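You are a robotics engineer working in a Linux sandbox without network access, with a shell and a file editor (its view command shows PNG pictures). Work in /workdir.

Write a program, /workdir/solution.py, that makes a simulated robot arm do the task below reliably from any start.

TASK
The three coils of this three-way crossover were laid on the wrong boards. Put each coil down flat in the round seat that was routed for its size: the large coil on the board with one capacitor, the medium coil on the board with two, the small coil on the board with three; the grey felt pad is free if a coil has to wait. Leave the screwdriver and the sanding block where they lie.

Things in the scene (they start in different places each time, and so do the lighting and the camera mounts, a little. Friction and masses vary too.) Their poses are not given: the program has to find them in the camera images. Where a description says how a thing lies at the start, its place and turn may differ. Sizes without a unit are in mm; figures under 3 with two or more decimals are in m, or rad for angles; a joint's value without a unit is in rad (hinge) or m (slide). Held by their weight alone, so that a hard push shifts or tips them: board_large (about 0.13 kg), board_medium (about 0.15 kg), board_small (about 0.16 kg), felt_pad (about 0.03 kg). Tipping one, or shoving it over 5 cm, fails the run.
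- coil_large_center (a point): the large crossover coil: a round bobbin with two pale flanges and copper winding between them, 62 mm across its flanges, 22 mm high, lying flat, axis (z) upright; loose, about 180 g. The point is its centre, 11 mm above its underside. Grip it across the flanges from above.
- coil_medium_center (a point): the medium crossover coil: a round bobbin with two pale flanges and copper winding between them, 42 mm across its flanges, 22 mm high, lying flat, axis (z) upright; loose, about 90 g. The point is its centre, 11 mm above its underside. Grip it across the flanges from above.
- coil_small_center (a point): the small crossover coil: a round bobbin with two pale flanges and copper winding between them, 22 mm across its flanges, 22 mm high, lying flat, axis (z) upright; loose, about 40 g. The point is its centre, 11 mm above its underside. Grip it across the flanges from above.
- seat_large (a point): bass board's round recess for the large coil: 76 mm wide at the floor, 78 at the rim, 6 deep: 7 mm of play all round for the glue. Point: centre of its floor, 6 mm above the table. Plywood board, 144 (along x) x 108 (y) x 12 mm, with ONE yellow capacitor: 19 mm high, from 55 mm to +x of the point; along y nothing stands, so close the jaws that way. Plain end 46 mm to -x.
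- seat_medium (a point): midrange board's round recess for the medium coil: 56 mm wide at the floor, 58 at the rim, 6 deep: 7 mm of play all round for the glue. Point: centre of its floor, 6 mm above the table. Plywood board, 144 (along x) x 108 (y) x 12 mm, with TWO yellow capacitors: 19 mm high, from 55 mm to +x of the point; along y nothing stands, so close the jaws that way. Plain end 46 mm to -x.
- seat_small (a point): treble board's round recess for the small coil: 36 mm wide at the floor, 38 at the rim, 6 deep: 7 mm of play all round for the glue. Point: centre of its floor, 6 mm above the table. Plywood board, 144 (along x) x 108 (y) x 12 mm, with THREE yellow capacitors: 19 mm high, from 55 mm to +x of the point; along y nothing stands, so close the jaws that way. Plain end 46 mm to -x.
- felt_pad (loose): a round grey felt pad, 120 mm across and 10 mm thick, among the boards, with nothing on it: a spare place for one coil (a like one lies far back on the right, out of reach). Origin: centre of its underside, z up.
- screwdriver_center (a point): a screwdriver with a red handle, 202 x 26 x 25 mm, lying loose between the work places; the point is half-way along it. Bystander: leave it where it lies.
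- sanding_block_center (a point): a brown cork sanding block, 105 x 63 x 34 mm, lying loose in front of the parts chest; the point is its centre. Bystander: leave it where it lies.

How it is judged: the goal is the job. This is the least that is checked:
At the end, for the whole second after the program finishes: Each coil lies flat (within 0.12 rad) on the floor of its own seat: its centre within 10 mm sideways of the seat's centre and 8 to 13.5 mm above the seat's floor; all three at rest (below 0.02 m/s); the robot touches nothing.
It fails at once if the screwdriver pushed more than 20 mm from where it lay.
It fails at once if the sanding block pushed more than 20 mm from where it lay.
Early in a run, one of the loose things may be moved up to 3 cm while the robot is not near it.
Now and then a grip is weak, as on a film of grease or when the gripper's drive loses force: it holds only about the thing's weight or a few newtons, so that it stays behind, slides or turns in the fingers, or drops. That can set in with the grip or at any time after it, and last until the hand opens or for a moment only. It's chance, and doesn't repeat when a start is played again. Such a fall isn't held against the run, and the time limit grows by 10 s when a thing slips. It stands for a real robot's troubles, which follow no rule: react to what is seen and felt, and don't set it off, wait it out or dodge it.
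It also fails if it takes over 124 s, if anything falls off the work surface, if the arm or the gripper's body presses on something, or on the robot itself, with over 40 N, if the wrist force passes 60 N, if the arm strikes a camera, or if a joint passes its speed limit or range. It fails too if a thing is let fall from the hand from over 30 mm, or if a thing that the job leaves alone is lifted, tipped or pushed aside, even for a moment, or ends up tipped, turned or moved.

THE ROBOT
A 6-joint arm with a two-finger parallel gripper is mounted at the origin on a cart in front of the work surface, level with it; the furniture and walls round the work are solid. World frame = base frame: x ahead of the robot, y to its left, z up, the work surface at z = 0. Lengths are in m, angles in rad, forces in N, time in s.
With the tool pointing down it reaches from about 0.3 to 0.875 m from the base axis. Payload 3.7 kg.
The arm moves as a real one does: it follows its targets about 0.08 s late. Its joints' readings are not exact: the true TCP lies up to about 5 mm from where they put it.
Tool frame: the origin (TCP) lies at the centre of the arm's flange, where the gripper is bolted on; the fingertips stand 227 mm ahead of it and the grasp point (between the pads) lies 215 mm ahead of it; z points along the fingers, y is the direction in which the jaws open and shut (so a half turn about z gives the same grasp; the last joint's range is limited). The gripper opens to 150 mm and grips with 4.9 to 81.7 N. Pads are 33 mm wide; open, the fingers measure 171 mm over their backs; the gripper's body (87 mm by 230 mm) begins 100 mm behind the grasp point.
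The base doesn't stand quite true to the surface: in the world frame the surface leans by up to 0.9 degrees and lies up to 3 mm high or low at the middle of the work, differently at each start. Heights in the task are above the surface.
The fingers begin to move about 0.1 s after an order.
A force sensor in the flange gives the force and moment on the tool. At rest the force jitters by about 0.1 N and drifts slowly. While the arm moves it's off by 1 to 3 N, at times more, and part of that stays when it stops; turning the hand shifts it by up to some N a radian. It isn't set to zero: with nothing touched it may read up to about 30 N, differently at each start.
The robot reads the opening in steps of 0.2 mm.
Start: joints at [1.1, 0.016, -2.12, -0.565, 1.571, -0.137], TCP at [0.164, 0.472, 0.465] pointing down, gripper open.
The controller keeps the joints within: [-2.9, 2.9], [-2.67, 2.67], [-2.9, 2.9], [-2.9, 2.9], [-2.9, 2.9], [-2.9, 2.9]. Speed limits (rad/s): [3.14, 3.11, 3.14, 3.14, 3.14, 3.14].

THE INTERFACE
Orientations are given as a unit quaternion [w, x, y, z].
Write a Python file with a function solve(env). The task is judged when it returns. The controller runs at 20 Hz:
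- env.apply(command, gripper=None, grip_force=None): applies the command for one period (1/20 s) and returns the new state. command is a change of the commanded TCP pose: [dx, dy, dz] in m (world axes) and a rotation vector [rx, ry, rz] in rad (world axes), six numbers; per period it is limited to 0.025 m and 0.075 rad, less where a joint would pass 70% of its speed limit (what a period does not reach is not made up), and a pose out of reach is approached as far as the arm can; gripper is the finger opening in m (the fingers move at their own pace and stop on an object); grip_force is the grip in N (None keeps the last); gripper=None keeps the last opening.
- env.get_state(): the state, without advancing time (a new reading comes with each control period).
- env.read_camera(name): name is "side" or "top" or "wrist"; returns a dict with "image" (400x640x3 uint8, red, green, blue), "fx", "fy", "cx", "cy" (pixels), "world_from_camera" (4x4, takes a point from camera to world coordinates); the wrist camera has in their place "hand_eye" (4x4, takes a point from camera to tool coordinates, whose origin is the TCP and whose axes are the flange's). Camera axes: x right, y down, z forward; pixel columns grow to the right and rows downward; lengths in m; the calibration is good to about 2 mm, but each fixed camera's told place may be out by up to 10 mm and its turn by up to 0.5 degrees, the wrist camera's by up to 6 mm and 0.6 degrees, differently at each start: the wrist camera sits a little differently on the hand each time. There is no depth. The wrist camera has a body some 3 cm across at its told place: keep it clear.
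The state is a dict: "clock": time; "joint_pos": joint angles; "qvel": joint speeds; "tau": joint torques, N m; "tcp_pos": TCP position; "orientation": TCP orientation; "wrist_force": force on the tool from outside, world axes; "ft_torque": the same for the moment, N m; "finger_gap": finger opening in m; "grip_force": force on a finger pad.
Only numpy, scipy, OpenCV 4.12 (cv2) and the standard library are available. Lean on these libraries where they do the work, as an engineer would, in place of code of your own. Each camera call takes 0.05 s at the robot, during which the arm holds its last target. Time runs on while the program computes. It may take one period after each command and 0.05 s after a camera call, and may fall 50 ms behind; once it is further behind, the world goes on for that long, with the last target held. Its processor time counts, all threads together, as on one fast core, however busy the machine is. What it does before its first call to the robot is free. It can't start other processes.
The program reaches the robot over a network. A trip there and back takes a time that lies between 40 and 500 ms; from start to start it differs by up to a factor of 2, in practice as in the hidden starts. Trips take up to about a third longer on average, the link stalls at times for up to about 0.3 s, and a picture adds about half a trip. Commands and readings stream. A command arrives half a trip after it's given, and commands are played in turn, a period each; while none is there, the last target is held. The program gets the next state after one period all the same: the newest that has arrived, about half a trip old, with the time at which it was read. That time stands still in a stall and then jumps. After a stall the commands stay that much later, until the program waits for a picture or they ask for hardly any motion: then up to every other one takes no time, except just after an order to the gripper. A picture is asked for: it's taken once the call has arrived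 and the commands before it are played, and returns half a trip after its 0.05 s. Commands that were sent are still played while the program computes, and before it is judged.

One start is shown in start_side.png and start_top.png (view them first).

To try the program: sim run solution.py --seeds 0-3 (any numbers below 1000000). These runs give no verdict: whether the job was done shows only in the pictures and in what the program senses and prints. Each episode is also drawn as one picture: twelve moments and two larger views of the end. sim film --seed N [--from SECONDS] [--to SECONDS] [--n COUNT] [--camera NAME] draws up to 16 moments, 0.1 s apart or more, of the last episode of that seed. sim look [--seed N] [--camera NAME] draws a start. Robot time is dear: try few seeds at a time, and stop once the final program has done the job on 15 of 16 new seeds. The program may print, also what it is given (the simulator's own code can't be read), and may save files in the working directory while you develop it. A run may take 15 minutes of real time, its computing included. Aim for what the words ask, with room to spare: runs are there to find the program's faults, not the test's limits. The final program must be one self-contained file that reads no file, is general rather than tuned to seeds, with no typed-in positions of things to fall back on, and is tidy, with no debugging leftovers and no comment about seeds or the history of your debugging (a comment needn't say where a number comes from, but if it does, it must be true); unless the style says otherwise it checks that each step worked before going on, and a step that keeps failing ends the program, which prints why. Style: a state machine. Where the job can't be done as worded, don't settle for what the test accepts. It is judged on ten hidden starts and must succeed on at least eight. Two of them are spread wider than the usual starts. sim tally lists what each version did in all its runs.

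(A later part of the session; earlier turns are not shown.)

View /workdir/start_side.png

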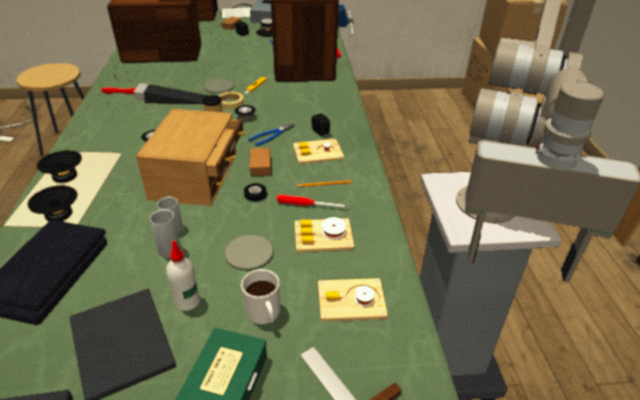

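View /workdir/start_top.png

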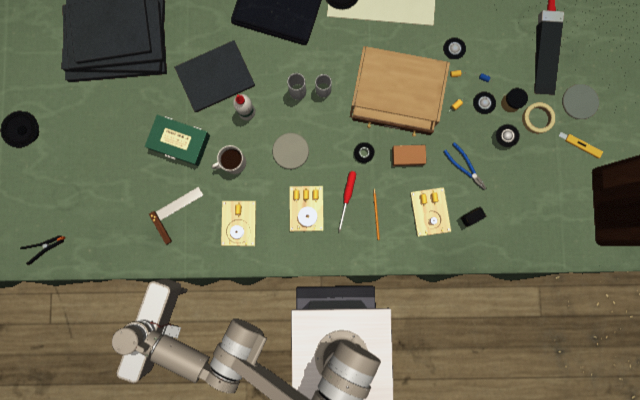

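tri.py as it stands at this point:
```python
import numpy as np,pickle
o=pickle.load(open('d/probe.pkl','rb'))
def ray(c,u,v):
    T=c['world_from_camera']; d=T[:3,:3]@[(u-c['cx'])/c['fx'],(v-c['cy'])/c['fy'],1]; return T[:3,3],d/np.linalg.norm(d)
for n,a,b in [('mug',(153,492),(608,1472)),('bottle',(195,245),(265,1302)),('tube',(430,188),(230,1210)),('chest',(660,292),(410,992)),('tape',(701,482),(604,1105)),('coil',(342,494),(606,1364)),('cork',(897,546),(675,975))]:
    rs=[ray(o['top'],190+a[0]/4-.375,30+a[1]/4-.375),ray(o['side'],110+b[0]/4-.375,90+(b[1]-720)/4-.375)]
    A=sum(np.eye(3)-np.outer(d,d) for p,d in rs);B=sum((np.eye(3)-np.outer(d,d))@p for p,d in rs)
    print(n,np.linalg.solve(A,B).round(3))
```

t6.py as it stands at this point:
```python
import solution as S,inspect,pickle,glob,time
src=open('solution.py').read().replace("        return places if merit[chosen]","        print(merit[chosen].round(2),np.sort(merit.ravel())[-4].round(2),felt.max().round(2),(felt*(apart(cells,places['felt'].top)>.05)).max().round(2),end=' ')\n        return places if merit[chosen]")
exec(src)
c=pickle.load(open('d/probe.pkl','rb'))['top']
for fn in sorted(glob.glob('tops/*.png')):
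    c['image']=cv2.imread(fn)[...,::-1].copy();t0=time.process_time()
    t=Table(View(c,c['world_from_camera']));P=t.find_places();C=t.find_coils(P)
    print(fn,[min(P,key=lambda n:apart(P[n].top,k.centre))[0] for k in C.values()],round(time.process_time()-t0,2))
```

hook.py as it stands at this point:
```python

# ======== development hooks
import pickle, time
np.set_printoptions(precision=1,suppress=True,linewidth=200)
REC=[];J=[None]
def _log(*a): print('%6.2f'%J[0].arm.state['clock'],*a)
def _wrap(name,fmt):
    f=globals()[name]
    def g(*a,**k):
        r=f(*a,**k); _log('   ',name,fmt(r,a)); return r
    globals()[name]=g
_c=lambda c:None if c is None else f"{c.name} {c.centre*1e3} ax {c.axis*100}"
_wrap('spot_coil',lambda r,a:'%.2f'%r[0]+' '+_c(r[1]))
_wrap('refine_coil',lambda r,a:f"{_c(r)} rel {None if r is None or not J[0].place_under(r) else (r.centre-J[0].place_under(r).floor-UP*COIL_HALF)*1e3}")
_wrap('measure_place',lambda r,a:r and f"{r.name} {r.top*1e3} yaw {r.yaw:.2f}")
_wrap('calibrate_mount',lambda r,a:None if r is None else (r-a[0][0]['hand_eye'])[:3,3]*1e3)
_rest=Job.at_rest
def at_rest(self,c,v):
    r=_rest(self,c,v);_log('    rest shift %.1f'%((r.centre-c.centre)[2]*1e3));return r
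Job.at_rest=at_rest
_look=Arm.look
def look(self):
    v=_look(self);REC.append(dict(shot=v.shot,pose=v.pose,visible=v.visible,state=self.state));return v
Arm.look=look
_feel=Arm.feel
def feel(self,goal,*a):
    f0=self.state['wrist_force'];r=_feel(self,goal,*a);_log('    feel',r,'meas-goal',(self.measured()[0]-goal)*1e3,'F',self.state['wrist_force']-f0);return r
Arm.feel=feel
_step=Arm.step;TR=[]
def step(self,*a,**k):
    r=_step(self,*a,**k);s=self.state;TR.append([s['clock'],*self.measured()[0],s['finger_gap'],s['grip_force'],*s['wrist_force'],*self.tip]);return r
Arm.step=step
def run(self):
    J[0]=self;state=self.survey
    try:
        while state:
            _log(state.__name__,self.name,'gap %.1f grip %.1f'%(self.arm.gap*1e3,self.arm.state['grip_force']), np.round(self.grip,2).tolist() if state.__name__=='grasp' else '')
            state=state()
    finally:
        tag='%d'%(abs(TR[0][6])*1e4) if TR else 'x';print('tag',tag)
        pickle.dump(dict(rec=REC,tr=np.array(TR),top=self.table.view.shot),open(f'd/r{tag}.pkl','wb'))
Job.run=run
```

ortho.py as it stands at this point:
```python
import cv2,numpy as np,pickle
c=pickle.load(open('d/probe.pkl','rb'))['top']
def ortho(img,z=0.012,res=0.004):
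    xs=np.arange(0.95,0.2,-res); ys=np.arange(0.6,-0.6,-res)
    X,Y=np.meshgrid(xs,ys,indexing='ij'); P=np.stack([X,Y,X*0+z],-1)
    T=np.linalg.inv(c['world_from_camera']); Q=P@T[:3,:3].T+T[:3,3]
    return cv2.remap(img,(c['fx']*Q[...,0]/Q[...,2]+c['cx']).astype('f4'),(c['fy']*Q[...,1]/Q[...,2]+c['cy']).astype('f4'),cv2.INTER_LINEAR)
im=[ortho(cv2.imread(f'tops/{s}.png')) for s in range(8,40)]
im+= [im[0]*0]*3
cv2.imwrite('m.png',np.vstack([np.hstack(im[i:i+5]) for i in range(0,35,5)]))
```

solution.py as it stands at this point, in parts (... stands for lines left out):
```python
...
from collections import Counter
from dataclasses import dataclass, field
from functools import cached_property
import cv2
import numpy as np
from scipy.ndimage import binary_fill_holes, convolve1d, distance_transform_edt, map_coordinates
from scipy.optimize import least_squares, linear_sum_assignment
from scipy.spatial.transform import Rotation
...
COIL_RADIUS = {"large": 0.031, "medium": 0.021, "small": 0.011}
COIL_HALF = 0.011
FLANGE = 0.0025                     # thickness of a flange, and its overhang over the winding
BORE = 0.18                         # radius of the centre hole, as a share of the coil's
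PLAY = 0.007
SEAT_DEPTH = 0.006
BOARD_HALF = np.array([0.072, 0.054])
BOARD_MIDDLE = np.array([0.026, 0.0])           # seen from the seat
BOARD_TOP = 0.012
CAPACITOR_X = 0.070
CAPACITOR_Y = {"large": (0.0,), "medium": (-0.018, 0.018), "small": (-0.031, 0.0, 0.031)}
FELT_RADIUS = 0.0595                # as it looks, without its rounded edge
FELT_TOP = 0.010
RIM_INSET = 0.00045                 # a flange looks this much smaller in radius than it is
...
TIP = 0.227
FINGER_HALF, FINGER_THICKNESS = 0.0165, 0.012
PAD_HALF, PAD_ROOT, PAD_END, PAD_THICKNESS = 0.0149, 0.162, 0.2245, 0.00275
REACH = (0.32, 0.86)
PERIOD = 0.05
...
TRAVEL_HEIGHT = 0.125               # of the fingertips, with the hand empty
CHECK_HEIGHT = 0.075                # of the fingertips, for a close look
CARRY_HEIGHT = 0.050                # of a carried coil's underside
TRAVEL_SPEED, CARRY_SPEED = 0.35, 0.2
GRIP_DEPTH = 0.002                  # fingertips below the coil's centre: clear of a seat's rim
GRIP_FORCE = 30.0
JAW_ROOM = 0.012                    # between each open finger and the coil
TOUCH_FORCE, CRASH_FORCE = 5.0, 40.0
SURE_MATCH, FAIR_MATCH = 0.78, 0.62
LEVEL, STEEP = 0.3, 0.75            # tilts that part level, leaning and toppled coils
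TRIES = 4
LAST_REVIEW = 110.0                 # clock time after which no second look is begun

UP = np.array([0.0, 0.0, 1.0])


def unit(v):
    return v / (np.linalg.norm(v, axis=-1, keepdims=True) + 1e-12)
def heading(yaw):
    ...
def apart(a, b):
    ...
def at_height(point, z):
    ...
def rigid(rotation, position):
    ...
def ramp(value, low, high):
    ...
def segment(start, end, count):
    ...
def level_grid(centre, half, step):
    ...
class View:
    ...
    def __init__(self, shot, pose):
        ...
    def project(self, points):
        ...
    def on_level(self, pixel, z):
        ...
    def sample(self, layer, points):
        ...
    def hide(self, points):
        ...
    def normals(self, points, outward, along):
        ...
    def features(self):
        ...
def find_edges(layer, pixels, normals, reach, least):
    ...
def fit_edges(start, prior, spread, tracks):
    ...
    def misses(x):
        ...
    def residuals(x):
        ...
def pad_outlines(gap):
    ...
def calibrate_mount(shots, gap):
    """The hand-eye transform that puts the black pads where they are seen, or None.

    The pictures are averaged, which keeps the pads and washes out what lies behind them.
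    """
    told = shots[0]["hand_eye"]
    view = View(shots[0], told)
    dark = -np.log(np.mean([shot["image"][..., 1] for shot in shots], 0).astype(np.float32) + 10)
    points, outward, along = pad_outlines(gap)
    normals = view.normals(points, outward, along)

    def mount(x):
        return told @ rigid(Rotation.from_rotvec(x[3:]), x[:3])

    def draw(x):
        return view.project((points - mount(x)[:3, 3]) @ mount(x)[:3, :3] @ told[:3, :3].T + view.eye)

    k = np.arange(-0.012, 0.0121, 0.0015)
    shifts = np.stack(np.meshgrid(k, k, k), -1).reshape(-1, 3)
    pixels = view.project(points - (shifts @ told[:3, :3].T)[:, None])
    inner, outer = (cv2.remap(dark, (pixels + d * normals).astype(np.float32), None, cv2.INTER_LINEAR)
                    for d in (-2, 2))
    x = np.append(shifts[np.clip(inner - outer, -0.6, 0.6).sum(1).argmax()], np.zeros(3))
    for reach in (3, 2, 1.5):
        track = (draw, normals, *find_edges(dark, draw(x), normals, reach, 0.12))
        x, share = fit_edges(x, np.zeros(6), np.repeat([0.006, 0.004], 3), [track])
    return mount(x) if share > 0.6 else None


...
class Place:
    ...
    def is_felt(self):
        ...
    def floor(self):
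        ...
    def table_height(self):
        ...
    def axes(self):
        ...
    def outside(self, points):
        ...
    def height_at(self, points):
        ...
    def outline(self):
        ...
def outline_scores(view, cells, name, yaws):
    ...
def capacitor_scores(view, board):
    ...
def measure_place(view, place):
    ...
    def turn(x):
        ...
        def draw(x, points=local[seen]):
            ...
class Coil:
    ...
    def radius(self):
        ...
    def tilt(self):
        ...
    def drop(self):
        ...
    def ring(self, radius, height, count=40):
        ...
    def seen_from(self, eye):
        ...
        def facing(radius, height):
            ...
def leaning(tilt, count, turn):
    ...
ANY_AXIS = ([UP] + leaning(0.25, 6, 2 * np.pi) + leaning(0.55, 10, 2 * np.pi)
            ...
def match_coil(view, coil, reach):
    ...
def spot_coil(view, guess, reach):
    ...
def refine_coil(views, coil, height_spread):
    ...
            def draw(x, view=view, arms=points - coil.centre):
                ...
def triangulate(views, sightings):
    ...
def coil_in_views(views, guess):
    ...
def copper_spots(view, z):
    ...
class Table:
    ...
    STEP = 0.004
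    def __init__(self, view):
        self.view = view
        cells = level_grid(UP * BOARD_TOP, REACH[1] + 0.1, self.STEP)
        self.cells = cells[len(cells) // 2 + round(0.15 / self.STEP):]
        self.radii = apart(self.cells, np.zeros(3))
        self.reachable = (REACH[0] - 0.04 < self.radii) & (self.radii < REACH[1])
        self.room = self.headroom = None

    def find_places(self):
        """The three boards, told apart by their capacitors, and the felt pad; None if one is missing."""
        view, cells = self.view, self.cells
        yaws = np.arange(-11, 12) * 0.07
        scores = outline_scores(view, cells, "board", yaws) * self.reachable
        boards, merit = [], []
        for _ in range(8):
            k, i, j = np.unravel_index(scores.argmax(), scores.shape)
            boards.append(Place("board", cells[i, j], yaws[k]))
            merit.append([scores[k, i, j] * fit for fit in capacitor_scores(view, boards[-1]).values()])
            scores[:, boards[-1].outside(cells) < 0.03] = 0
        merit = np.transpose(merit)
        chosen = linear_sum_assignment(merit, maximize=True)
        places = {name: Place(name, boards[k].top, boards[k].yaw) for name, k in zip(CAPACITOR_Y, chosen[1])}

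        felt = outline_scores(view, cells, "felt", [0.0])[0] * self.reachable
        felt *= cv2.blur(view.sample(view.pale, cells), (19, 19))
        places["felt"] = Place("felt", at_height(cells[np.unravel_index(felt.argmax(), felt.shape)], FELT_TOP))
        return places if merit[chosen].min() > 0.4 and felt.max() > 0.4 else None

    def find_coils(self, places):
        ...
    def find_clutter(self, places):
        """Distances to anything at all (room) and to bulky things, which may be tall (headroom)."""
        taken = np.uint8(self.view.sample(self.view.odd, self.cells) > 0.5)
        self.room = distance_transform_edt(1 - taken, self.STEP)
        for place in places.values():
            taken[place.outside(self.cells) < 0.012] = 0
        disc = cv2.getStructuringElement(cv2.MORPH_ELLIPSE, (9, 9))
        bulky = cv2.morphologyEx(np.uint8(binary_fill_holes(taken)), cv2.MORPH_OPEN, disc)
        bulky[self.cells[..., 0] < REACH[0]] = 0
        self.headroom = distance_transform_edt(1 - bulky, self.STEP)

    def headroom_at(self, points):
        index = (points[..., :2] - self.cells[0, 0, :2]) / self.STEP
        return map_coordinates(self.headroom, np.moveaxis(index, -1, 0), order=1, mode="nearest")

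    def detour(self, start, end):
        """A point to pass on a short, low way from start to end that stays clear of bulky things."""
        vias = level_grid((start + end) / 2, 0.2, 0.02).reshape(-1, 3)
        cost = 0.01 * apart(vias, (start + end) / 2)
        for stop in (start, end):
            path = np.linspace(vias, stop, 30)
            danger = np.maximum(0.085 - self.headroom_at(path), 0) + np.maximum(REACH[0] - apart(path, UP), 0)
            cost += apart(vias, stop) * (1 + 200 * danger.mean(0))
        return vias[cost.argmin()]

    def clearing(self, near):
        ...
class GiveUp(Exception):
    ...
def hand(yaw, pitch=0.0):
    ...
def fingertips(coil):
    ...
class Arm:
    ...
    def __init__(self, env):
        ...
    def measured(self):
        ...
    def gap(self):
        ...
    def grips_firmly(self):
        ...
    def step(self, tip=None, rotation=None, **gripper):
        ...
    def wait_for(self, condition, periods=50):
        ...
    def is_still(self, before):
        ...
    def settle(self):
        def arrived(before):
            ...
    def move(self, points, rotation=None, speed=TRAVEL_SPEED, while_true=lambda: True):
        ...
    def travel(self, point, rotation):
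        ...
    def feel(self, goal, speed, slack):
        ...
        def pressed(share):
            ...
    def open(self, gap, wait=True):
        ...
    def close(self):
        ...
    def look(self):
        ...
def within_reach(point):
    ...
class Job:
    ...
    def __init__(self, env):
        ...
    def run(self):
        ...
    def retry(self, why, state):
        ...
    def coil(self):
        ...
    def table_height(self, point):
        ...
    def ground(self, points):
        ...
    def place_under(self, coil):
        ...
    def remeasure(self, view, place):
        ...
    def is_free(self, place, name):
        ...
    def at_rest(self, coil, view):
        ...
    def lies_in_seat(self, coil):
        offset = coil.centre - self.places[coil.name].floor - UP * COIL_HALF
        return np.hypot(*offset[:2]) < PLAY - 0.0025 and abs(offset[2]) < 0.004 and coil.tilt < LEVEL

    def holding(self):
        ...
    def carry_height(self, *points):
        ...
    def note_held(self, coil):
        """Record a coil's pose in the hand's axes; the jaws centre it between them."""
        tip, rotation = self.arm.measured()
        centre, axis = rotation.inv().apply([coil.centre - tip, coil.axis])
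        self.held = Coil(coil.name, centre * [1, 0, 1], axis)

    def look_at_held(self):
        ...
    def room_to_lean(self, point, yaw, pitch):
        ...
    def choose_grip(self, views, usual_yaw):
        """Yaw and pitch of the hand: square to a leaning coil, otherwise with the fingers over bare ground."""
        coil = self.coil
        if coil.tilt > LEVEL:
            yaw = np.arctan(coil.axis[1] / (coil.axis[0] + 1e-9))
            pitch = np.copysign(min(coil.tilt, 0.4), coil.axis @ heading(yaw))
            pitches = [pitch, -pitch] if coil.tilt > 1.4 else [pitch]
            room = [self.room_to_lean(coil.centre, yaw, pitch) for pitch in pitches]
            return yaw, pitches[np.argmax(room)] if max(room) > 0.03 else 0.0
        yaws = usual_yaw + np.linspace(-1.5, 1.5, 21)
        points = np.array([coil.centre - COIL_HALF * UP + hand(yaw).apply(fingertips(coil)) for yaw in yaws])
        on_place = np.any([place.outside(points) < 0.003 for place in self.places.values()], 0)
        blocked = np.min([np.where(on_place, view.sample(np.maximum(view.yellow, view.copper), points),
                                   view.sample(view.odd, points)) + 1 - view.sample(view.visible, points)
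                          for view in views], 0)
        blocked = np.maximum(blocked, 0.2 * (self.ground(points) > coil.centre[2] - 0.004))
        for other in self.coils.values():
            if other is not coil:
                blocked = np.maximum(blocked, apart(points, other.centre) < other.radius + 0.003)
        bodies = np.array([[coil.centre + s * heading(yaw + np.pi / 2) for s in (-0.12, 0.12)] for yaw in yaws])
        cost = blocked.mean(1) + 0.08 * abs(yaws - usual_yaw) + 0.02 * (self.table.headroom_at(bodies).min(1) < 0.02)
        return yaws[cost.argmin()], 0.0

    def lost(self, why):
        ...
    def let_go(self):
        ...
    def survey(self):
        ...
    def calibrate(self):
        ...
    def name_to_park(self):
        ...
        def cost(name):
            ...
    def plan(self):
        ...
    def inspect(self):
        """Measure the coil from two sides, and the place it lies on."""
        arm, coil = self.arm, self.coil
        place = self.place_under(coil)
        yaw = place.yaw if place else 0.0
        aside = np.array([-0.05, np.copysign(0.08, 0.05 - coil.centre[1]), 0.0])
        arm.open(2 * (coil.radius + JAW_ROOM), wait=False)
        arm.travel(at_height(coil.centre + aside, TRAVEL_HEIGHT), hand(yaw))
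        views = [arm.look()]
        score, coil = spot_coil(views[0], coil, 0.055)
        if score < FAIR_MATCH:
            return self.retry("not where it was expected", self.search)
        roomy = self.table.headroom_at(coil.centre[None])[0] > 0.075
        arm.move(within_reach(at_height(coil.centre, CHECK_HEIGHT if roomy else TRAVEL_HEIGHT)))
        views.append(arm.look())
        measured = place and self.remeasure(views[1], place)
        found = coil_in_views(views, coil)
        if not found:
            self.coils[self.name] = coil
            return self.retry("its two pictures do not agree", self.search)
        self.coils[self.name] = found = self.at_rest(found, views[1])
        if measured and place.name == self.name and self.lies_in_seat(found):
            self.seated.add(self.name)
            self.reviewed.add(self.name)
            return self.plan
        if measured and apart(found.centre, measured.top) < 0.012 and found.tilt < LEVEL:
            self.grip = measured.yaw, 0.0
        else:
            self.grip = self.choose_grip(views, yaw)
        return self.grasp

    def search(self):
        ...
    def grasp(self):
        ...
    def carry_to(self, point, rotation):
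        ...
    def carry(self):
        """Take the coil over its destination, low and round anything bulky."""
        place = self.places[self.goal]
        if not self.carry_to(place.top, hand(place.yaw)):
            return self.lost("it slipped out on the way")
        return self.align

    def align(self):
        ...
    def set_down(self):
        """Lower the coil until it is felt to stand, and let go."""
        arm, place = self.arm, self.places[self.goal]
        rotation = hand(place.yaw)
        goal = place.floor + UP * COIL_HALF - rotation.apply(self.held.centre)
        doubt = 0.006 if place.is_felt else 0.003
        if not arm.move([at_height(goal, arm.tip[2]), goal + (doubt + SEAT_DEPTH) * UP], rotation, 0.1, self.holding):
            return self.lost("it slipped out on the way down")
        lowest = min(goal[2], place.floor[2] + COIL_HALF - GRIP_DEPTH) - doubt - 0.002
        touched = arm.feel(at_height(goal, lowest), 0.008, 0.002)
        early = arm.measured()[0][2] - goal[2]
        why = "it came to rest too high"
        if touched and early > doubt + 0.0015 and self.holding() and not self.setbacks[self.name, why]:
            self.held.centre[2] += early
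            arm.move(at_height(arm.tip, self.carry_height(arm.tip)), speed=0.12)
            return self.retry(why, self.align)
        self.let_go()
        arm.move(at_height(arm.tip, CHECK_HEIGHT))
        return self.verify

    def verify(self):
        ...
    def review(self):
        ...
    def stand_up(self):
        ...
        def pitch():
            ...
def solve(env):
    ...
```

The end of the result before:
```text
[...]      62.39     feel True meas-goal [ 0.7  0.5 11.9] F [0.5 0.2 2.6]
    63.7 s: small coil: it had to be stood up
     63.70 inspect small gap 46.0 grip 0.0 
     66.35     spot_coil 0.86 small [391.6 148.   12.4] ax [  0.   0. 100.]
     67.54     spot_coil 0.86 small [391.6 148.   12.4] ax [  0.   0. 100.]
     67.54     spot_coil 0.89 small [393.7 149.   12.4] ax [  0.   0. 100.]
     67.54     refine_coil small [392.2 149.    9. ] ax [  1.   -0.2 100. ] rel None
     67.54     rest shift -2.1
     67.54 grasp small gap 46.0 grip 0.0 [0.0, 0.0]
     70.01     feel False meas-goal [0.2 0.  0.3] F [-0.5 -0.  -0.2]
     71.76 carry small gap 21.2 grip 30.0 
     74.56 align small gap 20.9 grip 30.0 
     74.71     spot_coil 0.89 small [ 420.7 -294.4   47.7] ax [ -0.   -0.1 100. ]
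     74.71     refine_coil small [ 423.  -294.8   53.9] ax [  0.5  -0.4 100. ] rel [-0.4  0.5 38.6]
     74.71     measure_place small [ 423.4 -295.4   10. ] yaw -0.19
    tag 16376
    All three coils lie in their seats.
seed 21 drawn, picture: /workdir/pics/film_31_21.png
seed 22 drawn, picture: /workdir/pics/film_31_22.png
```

```bash
cd /workdir; for s in $(seq 2000 2159); do p=$(sim look --seed $s --camera top | awk '{print $2}'); mv $p tops/$s.png; done
cat > t8.py <<'E'
import pickle,glob,time
src=open('solution.py').read().replace("        return places if merit[chosen]","        self.q=(merit[chosen].min(),felt.max())\n        return places if merit[chosen]")
exec(src)
np.set_printoptions(precision=3,suppress=True,linewidth=200)
c=pickle.load(open('d/probe.pkl','rb'))['top'];ref=None;rows=[];Q=[]
for fn in ['tops/0.png']+sorted(glob.glob('tops/*.png')):
    c['image']=cv2.imread(fn)[...,::-1].copy()
    t=Table(View(c,c['world_from_camera']));P=t.find_places()
    if P is None: print(fn,'FAIL',t.q);continue
    C=t.find_coils(P);t.find_clutter(P);Q.append(t.q)
    o=''.join(min(P,key=lambda n:apart(P[n].top,k.centre))[0] for k in C.values())
    if o!='slm':print(fn,o)
    m=(t.headroom==0).astype('f4')
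    i0,j0=[int(v) for v in ((np.array([.58,-.15])-t.cells[0,0,:2])/t.STEP)]
    if ref is None: ref=m[i0:i0+85,j0:j0+140].copy()
    _,_,_,l=cv2.minMaxLoc(cv2.matchTemplate(m[i0-20:i0+105,j0-20:j0+160],ref,cv2.TM_CCOEFF_NORMED));sh=(np.array(l[::-1])-20)*t.STEP
    for p in P.values():
        xy=p.top[:2]-sh;Rm=p.axes[:2,:2]
        def d(pt):
            q=abs((np.array(pt)-xy)@Rm)-[.0435,.115];return np.linalg.norm(np.maximum(q,0))
        rows.append((int(fn[5:-4]),*xy,p.yaw,min(d((.776,-.047)),d((.748,-.052)),d((.735,-.1))),d((.80,.293))-.028,np.linalg.norm(xy-[.634,.341])-.042,np.hypot(*xy)))
r=np.array(rows);print(np.min(Q,0));print(r.min(0),r.max(0))
for k in (4,5,6,7): print(r[np.argsort(r[:,k])[:4]])
E
python3 t8.py
```

```text
[0.606 0.706]
[ 0.     0.324 -0.344 -0.21   0.     0.017  0.078  0.413] [2159.       0.724    0.372    0.28     0.469    0.627    0.685    0.728]
[[2002.       0.712    0.04     0.       0.       0.117    0.269    0.713]
 [  20.       0.72     0.04     0.07     0.       0.114    0.271    0.721]
 [2065.       0.708    0.056    0.       0.       0.103    0.252    0.71 ]
 [2126.       0.716    0.052    0.07     0.       0.104    0.258    0.718]]
[[2049.       0.7      0.16    -0.21     0.095    0.017    0.151    0.718]
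 [  38.       0.688    0.196   -0.21     0.133    0.018    0.113    0.715]
 [2042.       0.704    0.152   -0.14     0.086    0.022    0.16     0.72 ]
 [  33.       0.704    0.156    0.       0.092    0.029    0.156    0.721]]
[[2004.       0.536    0.272    0.       0.268    0.193    0.078    0.601]
 [2113.       0.512    0.34     0.       0.337    0.217    0.08     0.615]
 [2146.       0.644    0.216   -0.07     0.165    0.079    0.083    0.679]
 [   9.       0.636    0.212   -0.21     0.17     0.072    0.087    0.67 ]]
[[2015.       0.336   -0.24     0.14     0.371    0.573    0.611    0.413]
 [2131.       0.36    -0.224   -0.07     0.324    0.533    0.586    0.424]
 [2100.       0.356   -0.232    0.07     0.344    0.549    0.595    0.425]
 [2119.       0.356   -0.232    0.07     0.344    0.549    0.595    0.425]]
```

```bash
cd /workdir; python3 - <<'E'
s=open('solution.py').read()
def R(a,b):
    global s
    assert s.count(a)>=1,a
    s=s.replace(a,b)
R('''"""Record a coil's pose in the hand's axes; the jaws centre it between them."""''','''"""Record a coil's pose in the hand's axes."""''')
R("""        centre, axis = rotation.inv().apply([coil.centre - tip, coil.axis])
        self.held = Coil(coil.name, centre * [1, 0, 1], axis)
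""","""        self.held = Coil(coil.name, *rotation.inv().apply([coil.centre - tip, coil.axis]))
""")
R("< PLAY - 0.0025","< PLAY - 0.0015")
R("LAST_REVIEW = 110.0","LAST_REVIEW = 105.0")
open('solution.py','w').write(s)
h=open('hook.py').read()
h=h.replace("_look=Arm.look","""_fe=fit_edges;SH=[0]
def fit_edges(*a):
    r=_fe(*a);SH[0]=r[1];return r
_look=Arm.look""").replace("(r-a[0][0]['hand_eye'])[:3,3]*1e3)","str((r-a[0][0]['hand_eye'])[:3,3]*1e3)+' share %.2f'%SH[0])")
open('hook.py','w').write(h)
E
cat solution.py hook.py > dev.py; sim run dev.py --seeds 2002,2065,2049 > o.txt 2>&1; grep -E "^seed|peaks| s: |feel|calibrate_m|tag|All|Stop|None$|rror" o.txt | cut -c1-150; grep measure_place o.txt | awk '$4+0>0||1' | grep -E "\[ ?(6[6-9]|7)[0-9]"
```

```text
seed 2002: ran (62.38 s, 1.0 s of it while the program computed)
  peaks (forces smoothed over 0.04 s; joint_speed as a share of its limit): {'wrist_N': 13.29, 'joint_speed': 0.36}
      2.51     calibrate_mount [-5.   1.5  0.6] share 1.00
      7.37     feel False meas-goal [ 0.2 -0.   0.3] F [1.  0.2 1.6]
     14.77     feel True meas-goal [1.2 0.  8.7] F [ 0.4 -0.1  2. ]
     21.17     feel False meas-goal [0.2 0.  0.3] F [-1.2  0.1 -0.1]
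     27.18     feel True meas-goal [1.1 0.4 6. ] F [ 0.2 -1.1  1.2]
     34.52     feel False meas-goal [0.2 0.2 0.2] F [-0.2  0.4  0. ]
     41.24     feel True meas-goal [1.  0.  5.6] F [-0.1 -0.6  0.7]
     48.09     feel False meas-goal [0.3 0.1 0.4] F [-0.2  0.9 -1.5]
     55.12     feel True meas-goal [ 0.8 -0.2  5.7] F [ 0.6  0.2 -0.5]
    tag 7501
    All three coils lie in their seats.
seed 2065: ran (63.05 s, 1.07 s of it while the program computed)
  peaks (forces smoothed over 0.04 s; joint_speed as a share of its limit): {'wrist_N': 16.89, 'joint_speed': 0.34}
      2.55     calibrate_mount [-1.9  2.5  0.8] share 1.00
      7.18     feel False meas-goal [ 0.3 -0.1  0.4] F [-0.3  1.4 -0.4]
     13.72     feel True meas-goal [0.9 0.1 8.7] F [ 0.4 -0.3  1.6]
     21.03     feel False meas-goal [0.1 0.4 0.2] F [ 0.4 -0.5  0.9]
     28.80     feel True meas-goal [0.9 0.2 5.7] F [-0.4 -0.5  0.9]
     34.98     feel False meas-goal [0.1 0.2 0.2] F [-0.4  0.   0.6]
     41.77     feel True meas-goal [ 0.7 -0.1  5.6] F [ 0.2 -0.8 -0.7]
     49.59     feel False meas-goal [0.3 0.1 0.4] F [-0.3  0.1  0.8]
     55.51     feel True meas-goal [0.8 0.1 5.9] F [ 0.2 -0.9 -0.7]
    tag 7213
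    All three coils lie in their seats.
seed 2049: ran (76.17 s, 1.43 s of it while the program computed)
  peaks (forces smoothed over 0.04 s; joint_speed as a share of its limit): {'wrist_N': 10.85, 'joint_speed': 0.33}
      2.66     calibrate_mount [-2.5 -2.9 -1. ] share 0.94
      7.42     feel False meas-goal [0.2 0.1 0.3] F [0.5 0.4 0. ]
     13.98     feel True meas-goal [ 1.  -0.3  7.9] F [ 0.7 -0.3  1.1]
     21.03     feel False meas-goal [0.3 0.1 0.3] F [0.3 0.1 0.2]
     21.73     feel False meas-goal [0.3 0.1 0.3] F [-0.   0.2 -0.3]
    23.0 s: small coil: the grip was weak, so it was put back
     28.67     feel False meas-goal [0.4 0.1 0.5] F [-0.2  1.2  0.2]
     29.62     feel False meas-goal [0.5 0.1 1.1] F [ 0.1 -0.5  0.1]
    31.2 s: small coil: the grip was weak, so it was put back
     36.10     feel False meas-goal [0.3 0.1 0.3] F [-0.1 -0.1  0.5]
     41.58     feel True meas-goal [1.  0.1 5.6] F [0.1 0.5 1.5]
     48.85     feel False meas-goal [0.3 0.  0.4] F [ 0.8  0.  -0.2]
     54.52     feel True meas-goal [1.1 0.3 6.1] F [ 0.  -0.2  2.3]
     62.04     feel False meas-goal [0.2 0.3 0.2] F [-0.1 -0.2 -0.1]
     69.61     feel True meas-goal [0.9 0.  5.2] F [0.4 0.6 1.5]
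    tag 14133
    All three coils lie in their seats.
seed 2002 drawn, picture: /workdir/pics/film_34_2002.png
seed 2049 drawn, picture: /workdir/pics/film_34_2049.png
seed 2065 drawn, picture: /workdir/pics/film_34_2065.png
     11.70     measure_place felt [706.9  42.9   7.3] yaw 0.00
     16.24     measure_place felt [706.7  42.8   7.6] yaw 0.00
     45.01     measure_place felt [706.8  43.2   7.8] yaw 0.00
     10.60     measure_place felt [698.2  65.3   4.6] yaw 0.00
     15.26     measure_place felt [698.   65.6   4.5] yaw 0.00
     46.77     measure_place felt [698.   65.6   4.4] yaw 0.00
     45.77     measure_place large [688.6 161.6  11.3] yaw -0.20
     66.43     measure_place large [688.6 161.7  10.8] yaw -0.21
     71.17     measure_place large [688.4 161.5  11.2] yaw -0.20
```

```bash
cd /workdir; sim film --seed 2002 --from 14.6 --to 14.8 --n 2 --camera side; sim film --seed 2002 --from 14.6 --to 14.8 --n 2 --camera top;  sim film --seed 2049 --from 69.5 --to 69.7 --n 2 --camera side; ls -t pics | head -3; python3 - <<'E'
import cv2,numpy as np,glob,os
f=sorted(glob.glob('pics/part*'),key=os.path.getmtime)[-3:];im=[cv2.imread(x) for x in f];print([i.shape for i in im])
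cv2.imwrite('m.png',np.vstack([cv2.resize(i[:,:i.shape[1]//2],None,fx=1.5,fy=1.5,interpolation=2) for i in im]))
E
```

View /workdir/m.png

```text
picture: /workdir/pics/part_2_2002.png
picture: /workdir/pics/part_3_2002.png
picture: /workdir/pics/part_4_2049.png
part_4_2049.png
part_3_2002.png
part_2_2002.png
[(450, 1200, 3), (450, 1200, 3), (450, 1200, 3)]
```

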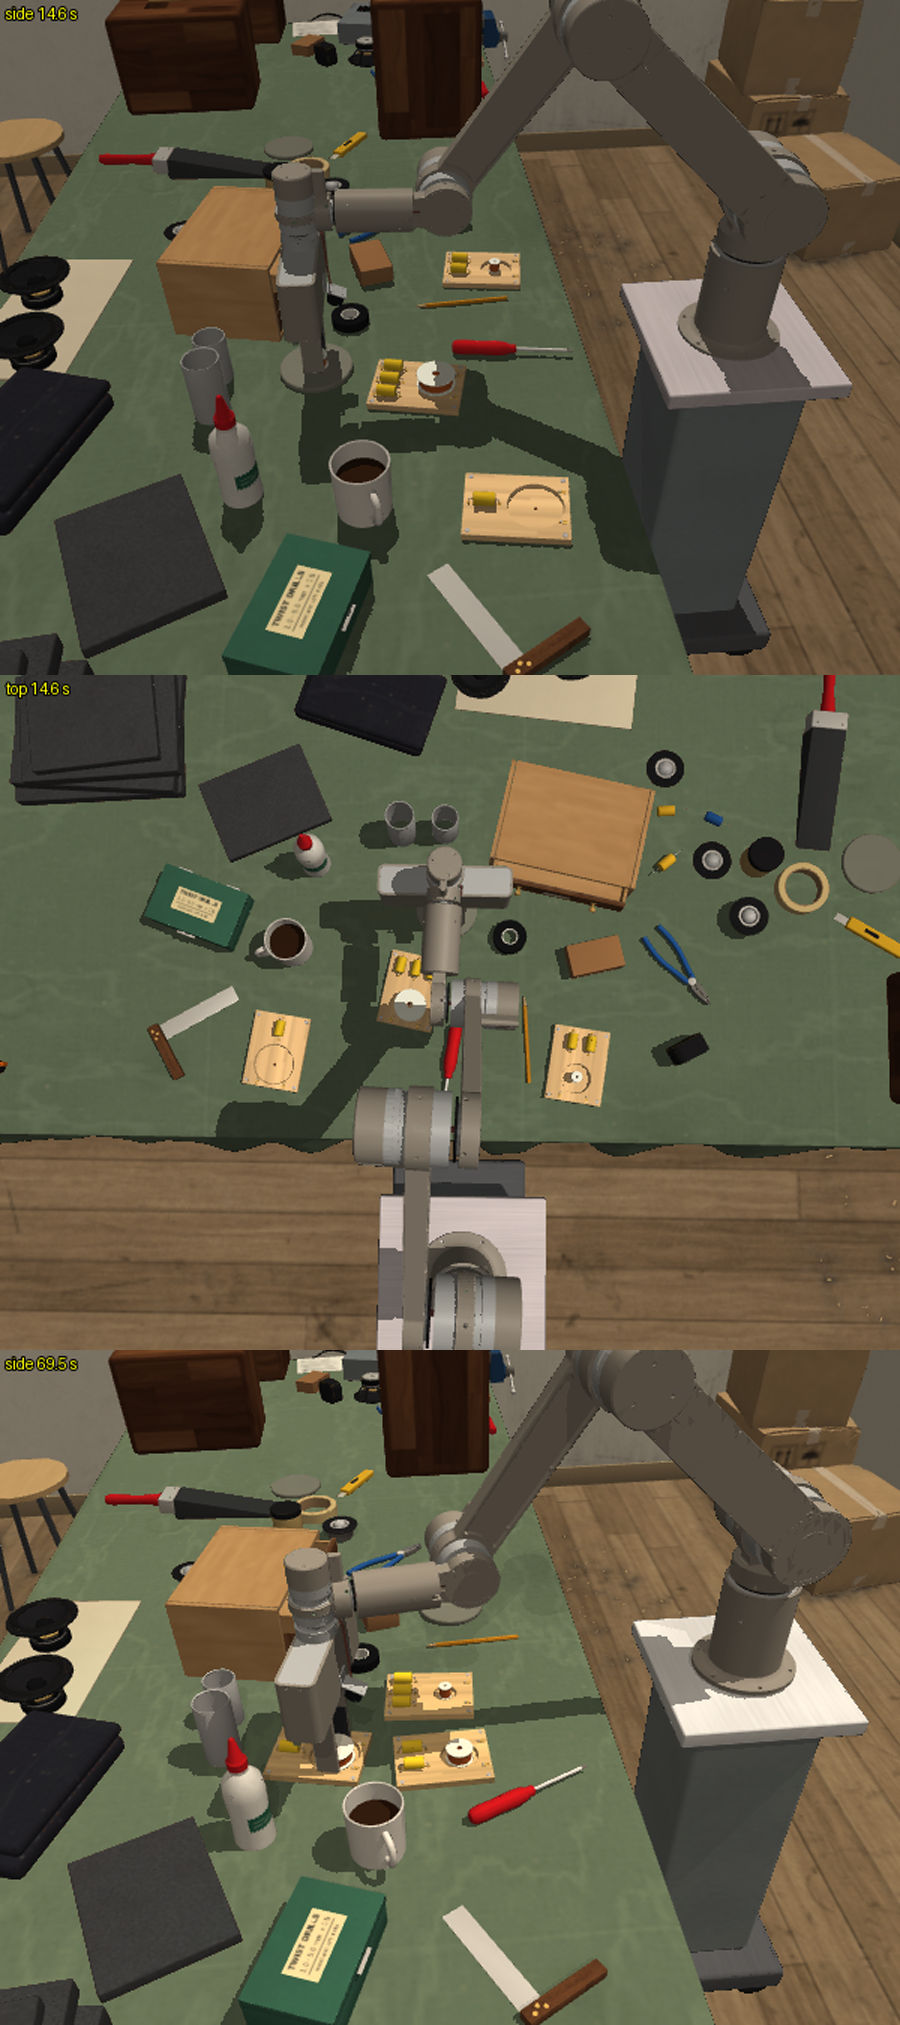

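```bash
cd /workdir; python3 - <<'E'
s=open('solution.py').read()
def R(a,b):
    global s
    assert s.count(a)>=1,a
    s=s.replace(a,b)
def between(a,b,new):
    global s
    i=s.index(a);j=s.index(b,i);s=s[:i]+new+s[j:]
R("self.room = self.headroom = None","self.room = self.headroom = self.elbow_room = None")
between('        """Distances to anything at all',"    def detour",'''        """Distances to anything at all (room), and to things that may be tall, judging by their width.

        Bulky things may reach the fingers of a low hand (headroom), furniture its body (elbow room).
        """
        taken = np.uint8(self.view.sample(self.view.odd, self.cells) > 0.5)
        self.room = distance_transform_edt(1 - taken, self.STEP)
        for place in places.values():
            taken[place.outside(self.cells) < 0.012] = 0
        taken[self.cells[..., 0] < REACH[0]] = 0
        taken = np.uint8(binary_fill_holes(taken))

        def distance_to_wider_than(width):
            disc = cv2.getStructuringElement(cv2.MORPH_ELLIPSE, (round(width / self.STEP),) * 2)
            return distance_transform_edt(1 - cv2.morphologyEx(taken, cv2.MORPH_OPEN, disc), self.STEP)

        self.headroom, self.elbow_room = distance_to_wider_than(0.036), distance_to_wider_than(0.14)

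    def read(self, layer, points):
        index = (points[..., :2] - self.cells[0, 0, :2]) / self.STEP
        return map_coordinates(layer, np.moveaxis(index, -1, 0), order=1, mode="nearest")

    def headroom_at(self, points):
        return self.read(self.headroom, points)

    def body_room(self, point, yaw):
        """Distance from the gripper's body to furniture, with the upright hand over a point."""
        corners = np.array([(x, y, 0) for x in (-0.04, 0.04) for y in (-0.115, 0.0, 0.115)])
        return self.read(self.elbow_room, point + hand(yaw).apply(corners)).min()

    def working_yaw(self, place):
        """The place's own yaw, or a little off it where that keeps the gripper's body from furniture."""
        return place.yaw + max((0.0, -0.15, 0.15, -0.3, 0.3), key=lambda turn:
                               min(self.body_room(place.top, place.yaw + turn), 0.05) - 0.03 * abs(turn))

''')
between("        bodies = np.array([[coil.centre + s","        return yaws[cost","""        cramped = np.array([max(0.0, 1 - self.table.body_room(coil.centre, yaw) / 0.04) for yaw in yaws])
        cost = blocked.mean(1) + 0.08 * abs(yaws - usual_yaw) + 0.5 * cramped
""")
R("yaw = place.yaw if place else 0.0","yaw = self.table.working_yaw(place) if place else 0.0")
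R("self.grip = measured.yaw, 0.0","self.grip = self.table.working_yaw(measured), 0.0")
R("self.carry_to(place.top, hand(place.yaw))","self.carry_to(place.top, hand(self.table.working_yaw(place)))")
R("rotation = hand(place.yaw)","rotation = hand(self.table.working_yaw(place))")
R("TRIES = 4","TRIES = 5")
R("if share > 0.6 else None","if share > 0.72 else None")
open('solution.py','w').write(s)
E
cat > t9.py <<'E'
from solution import *
import pickle,time
c=pickle.load(open('d/probe.pkl','rb'))['top']
for s in (2002,20,2065,2126,2049,38,2042,33,9,2004,2146,2113,17,25):
    c['image']=cv2.imread(f'tops/{s}.png')[...,::-1].copy()
    t=Table(View(c,c['world_from_camera']));P=t.find_places();t0=time.process_time();t.find_clutter(P)
    print(s,round(time.process_time()-t0,2),[(p.top[:2].round(2).tolist(),round(float(t.body_room(p.top,p.yaw)),3),round(float(t.working_yaw(p)-p.yaw),2)) for p in P.values() if t.body_room(p.top,p.yaw)<.07])
E
python3 t9.py
cat > lose.py <<'E'

_lost=Job.lost
def lost(self,why):
    r=_lost(self,why);c=self.coil;c.centre=c.centre+[0,-np.sign(c.centre[1])*(.13 if self.name=='medium' else .3),0];return r
Job.lost=lost
DROP_NAMES=('small','medium')
E
cat solution.py hook.py drop.py lose.py > devl.py; sim run devl.py --seeds 26-27 > o.txt 2>&1; awk '/DROP/{p=1} /^seed/{p=0;print} /peaks|tag|All|Stop/{print;next} /grasp/{p=0} p' o.txt | cut -c1-150
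```

```text
2002 0.07 [([0.71, 0.06], 0.012, -0.3)]
20 0.08 [([0.72, 0.08], 0.011, -0.3)]
2065 0.07 [([0.72, 0.1], 0.032, -0.3)]
2126 0.07 [([0.73, 0.06], 0.015, -0.3)]
2049 0.07 []
38 0.07 []
2042 0.07 []
33 0.07 []
9 0.07 []
2004 0.07 []
2146 0.07 []
2113 0.07 [([0.68, 0.1], 0.06, 0.0)]
17 0.07 [([0.7, 0.07], 0.062, 0.0)]
25 0.06 []
seed 26: ran (125.89 s, 2.98 s of it while the program computed)
  peaks (forces smoothed over 0.04 s; joint_speed as a share of its limit): {'wrist_N': 13.78, 'joint_speed': 0.41}
     39.36 DROP [481.7 136.3  54.5]
    40.5 s: small coil: it slipped out on the way
     40.46 inspect small gap 28.0 grip 0.0 
     41.89     spot_coil 0.27 small [ 460.2 -124.2   12.5] ax [  0. 100.   0.]
    41.9 s: small coil: not where it was expected
     41.89 search small gap 46.0 grip 0.0 
     43.23     spot_coil 0.84 small [488.9 113.6  15.6] ax [  0. 100.   0.]
     43.23 inspect small gap 46.0 grip 0.0 
     44.77     spot_coil 0.80 small [488.7 111.4  15.6] ax [  0. 100.   0.]
     45.96     measure_place small [488.1 106.9   7.4] yaw -0.06
     45.96     spot_coil 0.81 small [488.7 111.4  15.6] ax [  0. 100.   0.]
     45.96     spot_coil 0.75 small [488.8 112.4  15.6] ax [  0. 100.   0.]
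     45.96     refine_coil small [488.  112.4  15. ] ax [-6.1 99.8  2.9] rel [-0.1  5.5  2.6]
     45.96     rest shift 1.0
     92.85 DROP [560.2 177.9  54.5]
    94.0 s: medium coil: it slipped out on the way
     93.95 inspect medium gap 48.0 grip 0.0 
     95.48     spot_coil 0.35 medium [494.6 102.2  12.5] ax [ 12.4 -21.4  96.9]
    95.5 s: medium coil: not where it was expected
     95.48 search medium gap 66.0 grip 0.0 
     96.80     spot_coil 0.90 medium [548.7 177.4  12.5] ax [  0.   0. 100.]
     96.80     spot_coil 0.87 medium [549.4 176.8  12.5] ax [  0.   0. 100.]
     96.80     spot_coil 0.33 medium [ 741.1 -215.4   12.5] ax [86.7  0.  49.8]
     96.80     spot_coil 0.54 medium [625.5 383.2  12.5] ax [16.2 49.7 85.3]
     96.80     spot_coil 0.41 medium [ 731.1 -271.9   12.5] ax [86.7  0.  49.8]
     96.80 inspect medium gap 66.0 grip 0.0 
     98.34     spot_coil 0.86 medium [550.9 176.1  12.5] ax [  0.   0. 100.]
     99.38     spot_coil 0.86 medium [550.9 176.1  12.5] ax [  0.   0. 100.]
     99.38     spot_coil 0.87 medium [553.  177.1  12.5] ax [  0.   0. 100.]
     99.38     refine_coil medium [549.8 177.2   7. ] ax [  1.1  -1.9 100. ] rel None
     99.38     rest shift -0.4
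    tag 24566
    All three coils lie in their seats.
seed 27: ran (106.66 s, 2.23 s of it while the program computed)
  peaks (forces smoothed over 0.04 s; joint_speed as a share of its limit): {'wrist_N': 12.91, 'joint_speed': 0.48}
     40.48 DROP [573.8  71.8  60.8]
    41.5 s: small coil: it slipped out on the way
     41.47 inspect small gap 28.0 grip 0.0 
     42.92     spot_coil 0.27 small [ 599.6 -218.4   18.5] ax [-30.9  95.1   0. ]
    42.9 s: small coil: not where it was expected
     42.92 search small gap 46.0 grip 0.0 
     44.17     spot_coil 0.36 small [ 751.9 -148.2   12.9] ax [-95.1  30.9   0. ]
     44.17     spot_coil 0.78 small [584.9  66.3  12.9] ax [-58.8  80.9   0. ]
     44.17 inspect small gap 46.0 grip 0.0 
     45.83     spot_coil 0.76 small [584.2  60.7  12.9] ax [-58.8  80.9   0. ]
     47.09     measure_place small [588.3  56.5  13.7] yaw -0.14
     47.09     spot_coil 0.76 small [584.2  60.7  12.9] ax [-58.8  80.9   0. ]
     47.09     spot_coil 0.76 small [584.   59.7  12.9] ax [-58.8  80.9   0. ]
     47.09     refine_coil small [585.7  59.2  21.3] ax [-63.2  77.4   4.8] rel [-2.6  2.7  2.6]
     47.09     rest shift -2.1
     89.86 DROP [374.6 198.2  60.8]
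    90.9 s: medium coil: it slipped out on the way
     90.87 inspect medium gap 48.0 grip 0.0 
     92.62     spot_coil 0.47 medium [385.3  77.9  18.8] ax [ 16.2 -49.7  85.3]
    92.6 s: medium coil: not where it was expected
     92.62 search medium gap 66.0 grip 0.0 
     93.92     spot_coil 0.90 medium [372.  198.   18.3] ax [  0.   0. 100.]
     93.92 inspect medium gap 66.0 grip 0.0 
     95.10     spot_coil 0.91 medium [372.  198.   18.3] ax [  0.   0. 100.]
     96.26     spot_coil 0.91 medium [372.  198.   18.3] ax [  0.   0. 100.]
     96.26     spot_coil 0.88 medium [373.1 198.9  18.3] ax [  0.   0. 100.]
     96.26     refine_coil medium [371.6 199.6  12.9] ax [ -0.6  -3.1 100. ] rel None
     96.26     rest shift -0.2
    tag 11032
    All three coils lie in their seats.
seed 26 drawn, picture: /workdir/pics/film_36_26.png
seed 27 drawn, picture: /workdir/pics/film_36_27.png
```

```bash
cd /workdir; awk '/^seed 26: /,/^seed 27: /' o.txt | grep -vE "spot_coil|measure_place| plan " | cut -c1-130; awk '/^seed 27: /,0' o.txt | grep -vE "spot_coil|measure_place| plan " | sed -n '/DROP/,/DROP/p' | head -40| cut -c1-130
```

```text
seed 26: ran (125.89 s, 2.98 s of it while the program computed)
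  peaks (forces smoothed over 0.04 s; joint_speed as a share of its limit): {'wrist_N': 13.78, 'joint_speed': 0.41}
  printed:
      0.00 survey None gap 149.9 grip 0.0 
      0.00 calibrate None gap 149.9 grip 0.0 
      3.16     calibrate_mount [2.6 0.2 2.1] share 1.00
      3.16 inspect medium gap 149.9 grip 0.0 
      5.60     refine_coil medium [ 341.1 -265.1   13.1] ax [  0.7  -1.4 100. ] rel [ 1.5  4.6 -2.4]
      5.60     rest shift 2.4
      5.60 grasp medium gap 66.0 grip 0.0 [0.1, 0.0]
      7.97     feel False meas-goal [0.2 0.4 0.2] F [ 0.7  0.1 -0.4]
      9.43 carry medium gap 41.2 grip 30.0 
     12.32 align medium gap 41.2 grip 30.0 
     12.46     refine_coil medium [662.8  44.4  57.9] ax [  0.9  -0.8 100. ] rel [-1.2  0.4 38.5]
     12.46 set_down medium gap 41.2 grip 30.0 
     15.36     feel True meas-goal [ 1.3 -0.1  9.9] F [ 1.  -0.3  1.3]
     16.71 verify medium gap 66.0 grip 0.0 
     16.86     refine_coil medium [674.7  40.4  15.8] ax [  1.1   0.9 100. ] rel [-0.5  0.5 -0. ]
     16.86 inspect large gap 66.0 grip 0.0 
     19.68     refine_coil large [487.  111.4  19.2] ax [-0.5 -3.9 99.9] rel [-1.2  4.4  6.7]
     19.68     rest shift -0.7
     19.68 grasp large gap 86.0 grip 0.0 [-0.07, 0.0]
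     22.01     feel False meas-goal [0.2 0.1 0.3] F [ 0.1 -0.2  0.4]
     23.41 carry large gap 61.4 grip 30.0 
     26.06 align large gap 61.4 grip 30.0 
     26.23     refine_coil large [ 340.3 -269.3   59.8] ax [ -1.7  -0.9 100. ] rel [ 0.7  0.4 44.4]
     26.23 set_down large gap 61.4 grip 30.0 
     28.81     feel True meas-goal [ 1.  -0.4  6.3] F [ 0.2 -0.1  2.4]
     30.16 verify large gap 86.0 grip 0.0 
     30.32     refine_coil large [ 340.2 -269.2   15.9] ax [  2.9   0.2 100. ] rel [0.7 0.5 0.3]
     30.32 inspect small gap 86.0 grip 0.0 
     33.90     refine_coil small [440.2 320.7  10.5] ax [ 8.1 -6.6 99.5] rel [ 0.9 -2.  -0.6]
     33.90     rest shift 1.5
     33.90 grasp small gap 46.0 grip 0.0 [-0.14, 0.0]
     36.81     feel False meas-goal [0.2 0.  0.3] F [-0.   0.2  1.4]
     38.21 carry small gap 21.1 grip 30.0 
     39.36 DROP [481.7 136.3  54.5]
    40.5 s: small coil: it slipped out on the way
     40.46 inspect small gap 28.0 grip 0.0 
    41.9 s: small coil: not where it was expected
     41.89 search small gap 46.0 grip 0.0 
     43.23 inspect small gap 46.0 grip 0.0 
     45.96     refine_coil small [488.  112.4  15. ] ax [-6.1 99.8  2.9] rel [-0.1  5.5  2.6]
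     45.96     rest shift 1.0
     45.96 grasp small gap 46.0 grip 0.0 [-1.51, -0.4]
     51.20     feel False meas-goal [-0.1 -0.3  0.5] F [0.3 0.4 0.1]
     52.60 stand_up small gap 19.5 grip 29.9 
     58.51     refine_coil small [419.8 -12.4  53.2] ax [ -1.3 -88.5  46.5] rel None
     63.28     feel True meas-goal [ 0.5 -0.1 12. ] F [0.7 0.5 3. ]
    64.6 s: small coil: it had to be stood up
     64.58 inspect small gap 46.0 grip 0.0 
     68.55     refine_coil small [419.2 -12.6   6.5] ax [  0.8  -1.5 100. ] rel None
     68.55     rest shift -0.1
     68.55 grasp small gap 46.0 grip 0.0 [0.0, 0.0]
     70.95     feel False meas-goal [0.1 0.2 0.2] F [ 0.2 -0.2  0.6]
     71.70     feel False meas-goal [0.4 0.1 0.6] F [ 0.1 -0.  -0. ]
    73.0 s: small coil: the grip was weak, so it was put back
     73.05 inspect small gap 46.0 grip 0.0 
     75.70     refine_coil small [419.3 -11.9   5.6] ax [  0.1  -1.5 100. ] rel None
     75.70     rest shift 0.8
     75.70 grasp small gap 46.0 grip 0.0 [0.0, 0.0]
     78.06     feel False meas-goal [0.1 0.2 0.2] F [-0.2 -0.3  0. ]
     79.61 carry small gap 21.2 grip 30.0 
     80.86 align small gap 21.2 grip 30.0 
     81.03     refine_coil small [488.2 107.1  56.2] ax [  1.8   0.  100. ] rel [ 0.   0.2 43.8]
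     81.03 set_down small gap 21.2 grip 30.0 
     83.74     feel True meas-goal [1.1 0.1 4.2] F [ 0.3 -0.1  1.6]
     85.09 verify small gap 46.0 grip 0.0 
     85.22     refine_coil small [488.7 107.6  12.8] ax [  0.6   0.4 100. ] rel [0.5 0.6 0.3]
     85.22 inspect medium gap 46.0 grip 0.0 
     87.69     refine_coil medium [674.6  40.7  15.4] ax [  0.9   0.3 100. ] rel [-0.6  0.6 -0.6]
     87.69     rest shift 0.6
     87.69 grasp medium gap 66.0 grip 0.0 [-0.3, 0.0]
     90.35     feel False meas-goal [0.2 0.  0.4] F [-1.2  0.  -1.2]
     91.75 carry medium gap 41.2 grip 30.0 
     92.85 DROP [560.2 177.9  54.5]
    94.0 s: medium coil: it slipped out on the way
     93.95 inspect medium gap 48.0 grip 0.0 
    95.5 s: medium coil: not where it was expected
     95.48 search medium gap 66.0 grip 0.0 
     96.80 inspect medium gap 66.0 grip 0.0 
     99.38     refine_coil medium [549.8 177.2   7. ] ax [  1.1  -1.9 100. ] rel None
     99.38     rest shift -0.4
     99.38 grasp medium gap 66.0 grip 0.0 [-1.2, 0.0]
    104.22     feel False meas-goal [-0.  -0.2  0.4] F [-0.8  0.9  0.4]
    106.4 s: medium coil: it slipped out on lifting
    106.38 inspect medium gap 0.5 grip 0.0 
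    108.8 s: medium coil: not where it was expected
    108.76 search medium gap 66.0 grip 0.0 
    110.07 inspect medium gap 66.0 grip 0.0 
    112.59     refine_coil medium [558.5 180.7   7.2] ax [  0.   -1.2 100. ] rel None
    112.59     rest shift -0.7
    112.59 grasp medium gap 66.0 grip 0.0 [-0.9, 0.0]
    117.26     feel False meas-goal [ 0.1 -0.2  0.4] F [ 0.1  0.2 -0.1]
    118.81 carry medium gap 40.9 grip 30.0 
    120.36 align medium gap 40.9 grip 30.0 
    120.53     refine_coil medium [439.7 323.   50.3] ax [  0.2   1.2 100. ] rel [ 0.4  0.2 39.1]
    120.53 set_down medium gap 40.9 grip 30.0 
    123.01     feel True meas-goal [ 1.2  0.4 11.2] F [-0.5  1.1  1.5]
    124.36 verify medium gap 66.0 grip 0.0 
    124.49     refine_coil medium [439.  322.6  11.7] ax [  0.7  -0.3 100. ] rel [-0.2 -0.1  0. ]
    124.49 review medium gap 66.0 grip 0.0 
    tag 24566
    All three coils lie in their seats.
seed 27: ran (106.66 s, 2.23 s of it while the program computed)
     40.48 DROP [573.8  71.8  60.8]
    41.5 s: small coil: it slipped out on the way
     41.47 inspect small gap 28.0 grip 0.0 
    42.9 s: small coil: not where it was expected
     42.92 search small gap 46.0 grip 0.0 
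     44.17 inspect small gap 46.0 grip 0.0 
     47.09     refine_coil small [585.7  59.2  21.3] ax [-63.2  77.4   4.8] rel [-2.6  2.7  2.6]
     47.09     rest shift -2.1
     47.09 grasp small gap 46.0 grip 0.0 [-0.89, -0.4]
     51.64     feel False meas-goal [-0.  -0.2  0.1] F [ 0.3  0.  -0.2]
     53.05 stand_up small gap 19.1 grip 29.6 
     55.84     refine_coil small [371.6 197.   58.6] ax [-43.8  77.4  45.6] rel None
     60.90     feel True meas-goal [ 0.5  0.3 10.5] F [ 0.8 -0.2  2.2]
    62.2 s: small coil: it had to be stood up
     62.20 inspect small gap 46.0 grip 0.0 
     65.86     refine_coil small [371.1 196.1  12.4] ax [ -0.5  -2.1 100. ] rel None
     65.86     rest shift 0.4
     65.86 grasp small gap 46.0 grip 0.0 [0.0, 0.0]
     68.11     feel False meas-goal [-0.1 -0.1 -0.2] F [-0.3 -0.6 -0.2]
     68.86     feel False meas-goal [0.6 0.2 1. ] F [ 0.3  0.5 -0.3]
    70.0 s: small coil: the grip was weak, so it was put back
     70.01 inspect small gap 46.0 grip 0.0 
     72.53     refine_coil small [371.8 196.5  12.9] ax [  1.   -2.1 100. ] rel None
     72.53     rest shift -0.1
     72.53 grasp small gap 46.0 grip 0.0 [0.0, 0.0]
     74.77     feel False meas-goal [-0.1 -0.1 -0.2] F [ 0.6 -0.1  0.4]
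     76.27 carry small gap 21.1 grip 30.0 
     78.28 align small gap 21.1 grip 30.0 
     78.39     refine_coil small [588.   56.7  60.7] ax [ -1.2  -0.8 100. ] rel [-0.3  0.2 42. ]
     78.39 set_down small gap 21.1 grip 30.0 
     81.02     feel True meas-goal [ 1.  -0.1  5.6] F [1.  0.2 1.9]
     82.36 verify small gap 46.0 grip 0.0 
     82.50     refine_coil small [587.4  56.7  18.4] ax [  1.4  -1.4 100. ] rel [-0.6  0.2  0. ]
     82.50 inspect medium gap 46.0 grip 0.0 
     85.29     refine_coil medium [417.8  56.7  21.8] ax [-0.5 -4.8 99.9] rel [0.4 0.2 1.6]
     85.29     rest shift -1.6
     85.29 grasp medium gap 66.0 grip 0.0 [0.0, 0.0]
     87.51     feel False meas-goal [-0.2 -0.  -0.2] F [0.1 0.6 0.2]
     88.91 carry medium gap 41.2 grip 30.0 
     89.86 DROP [374.6 198.2  60.8]
```

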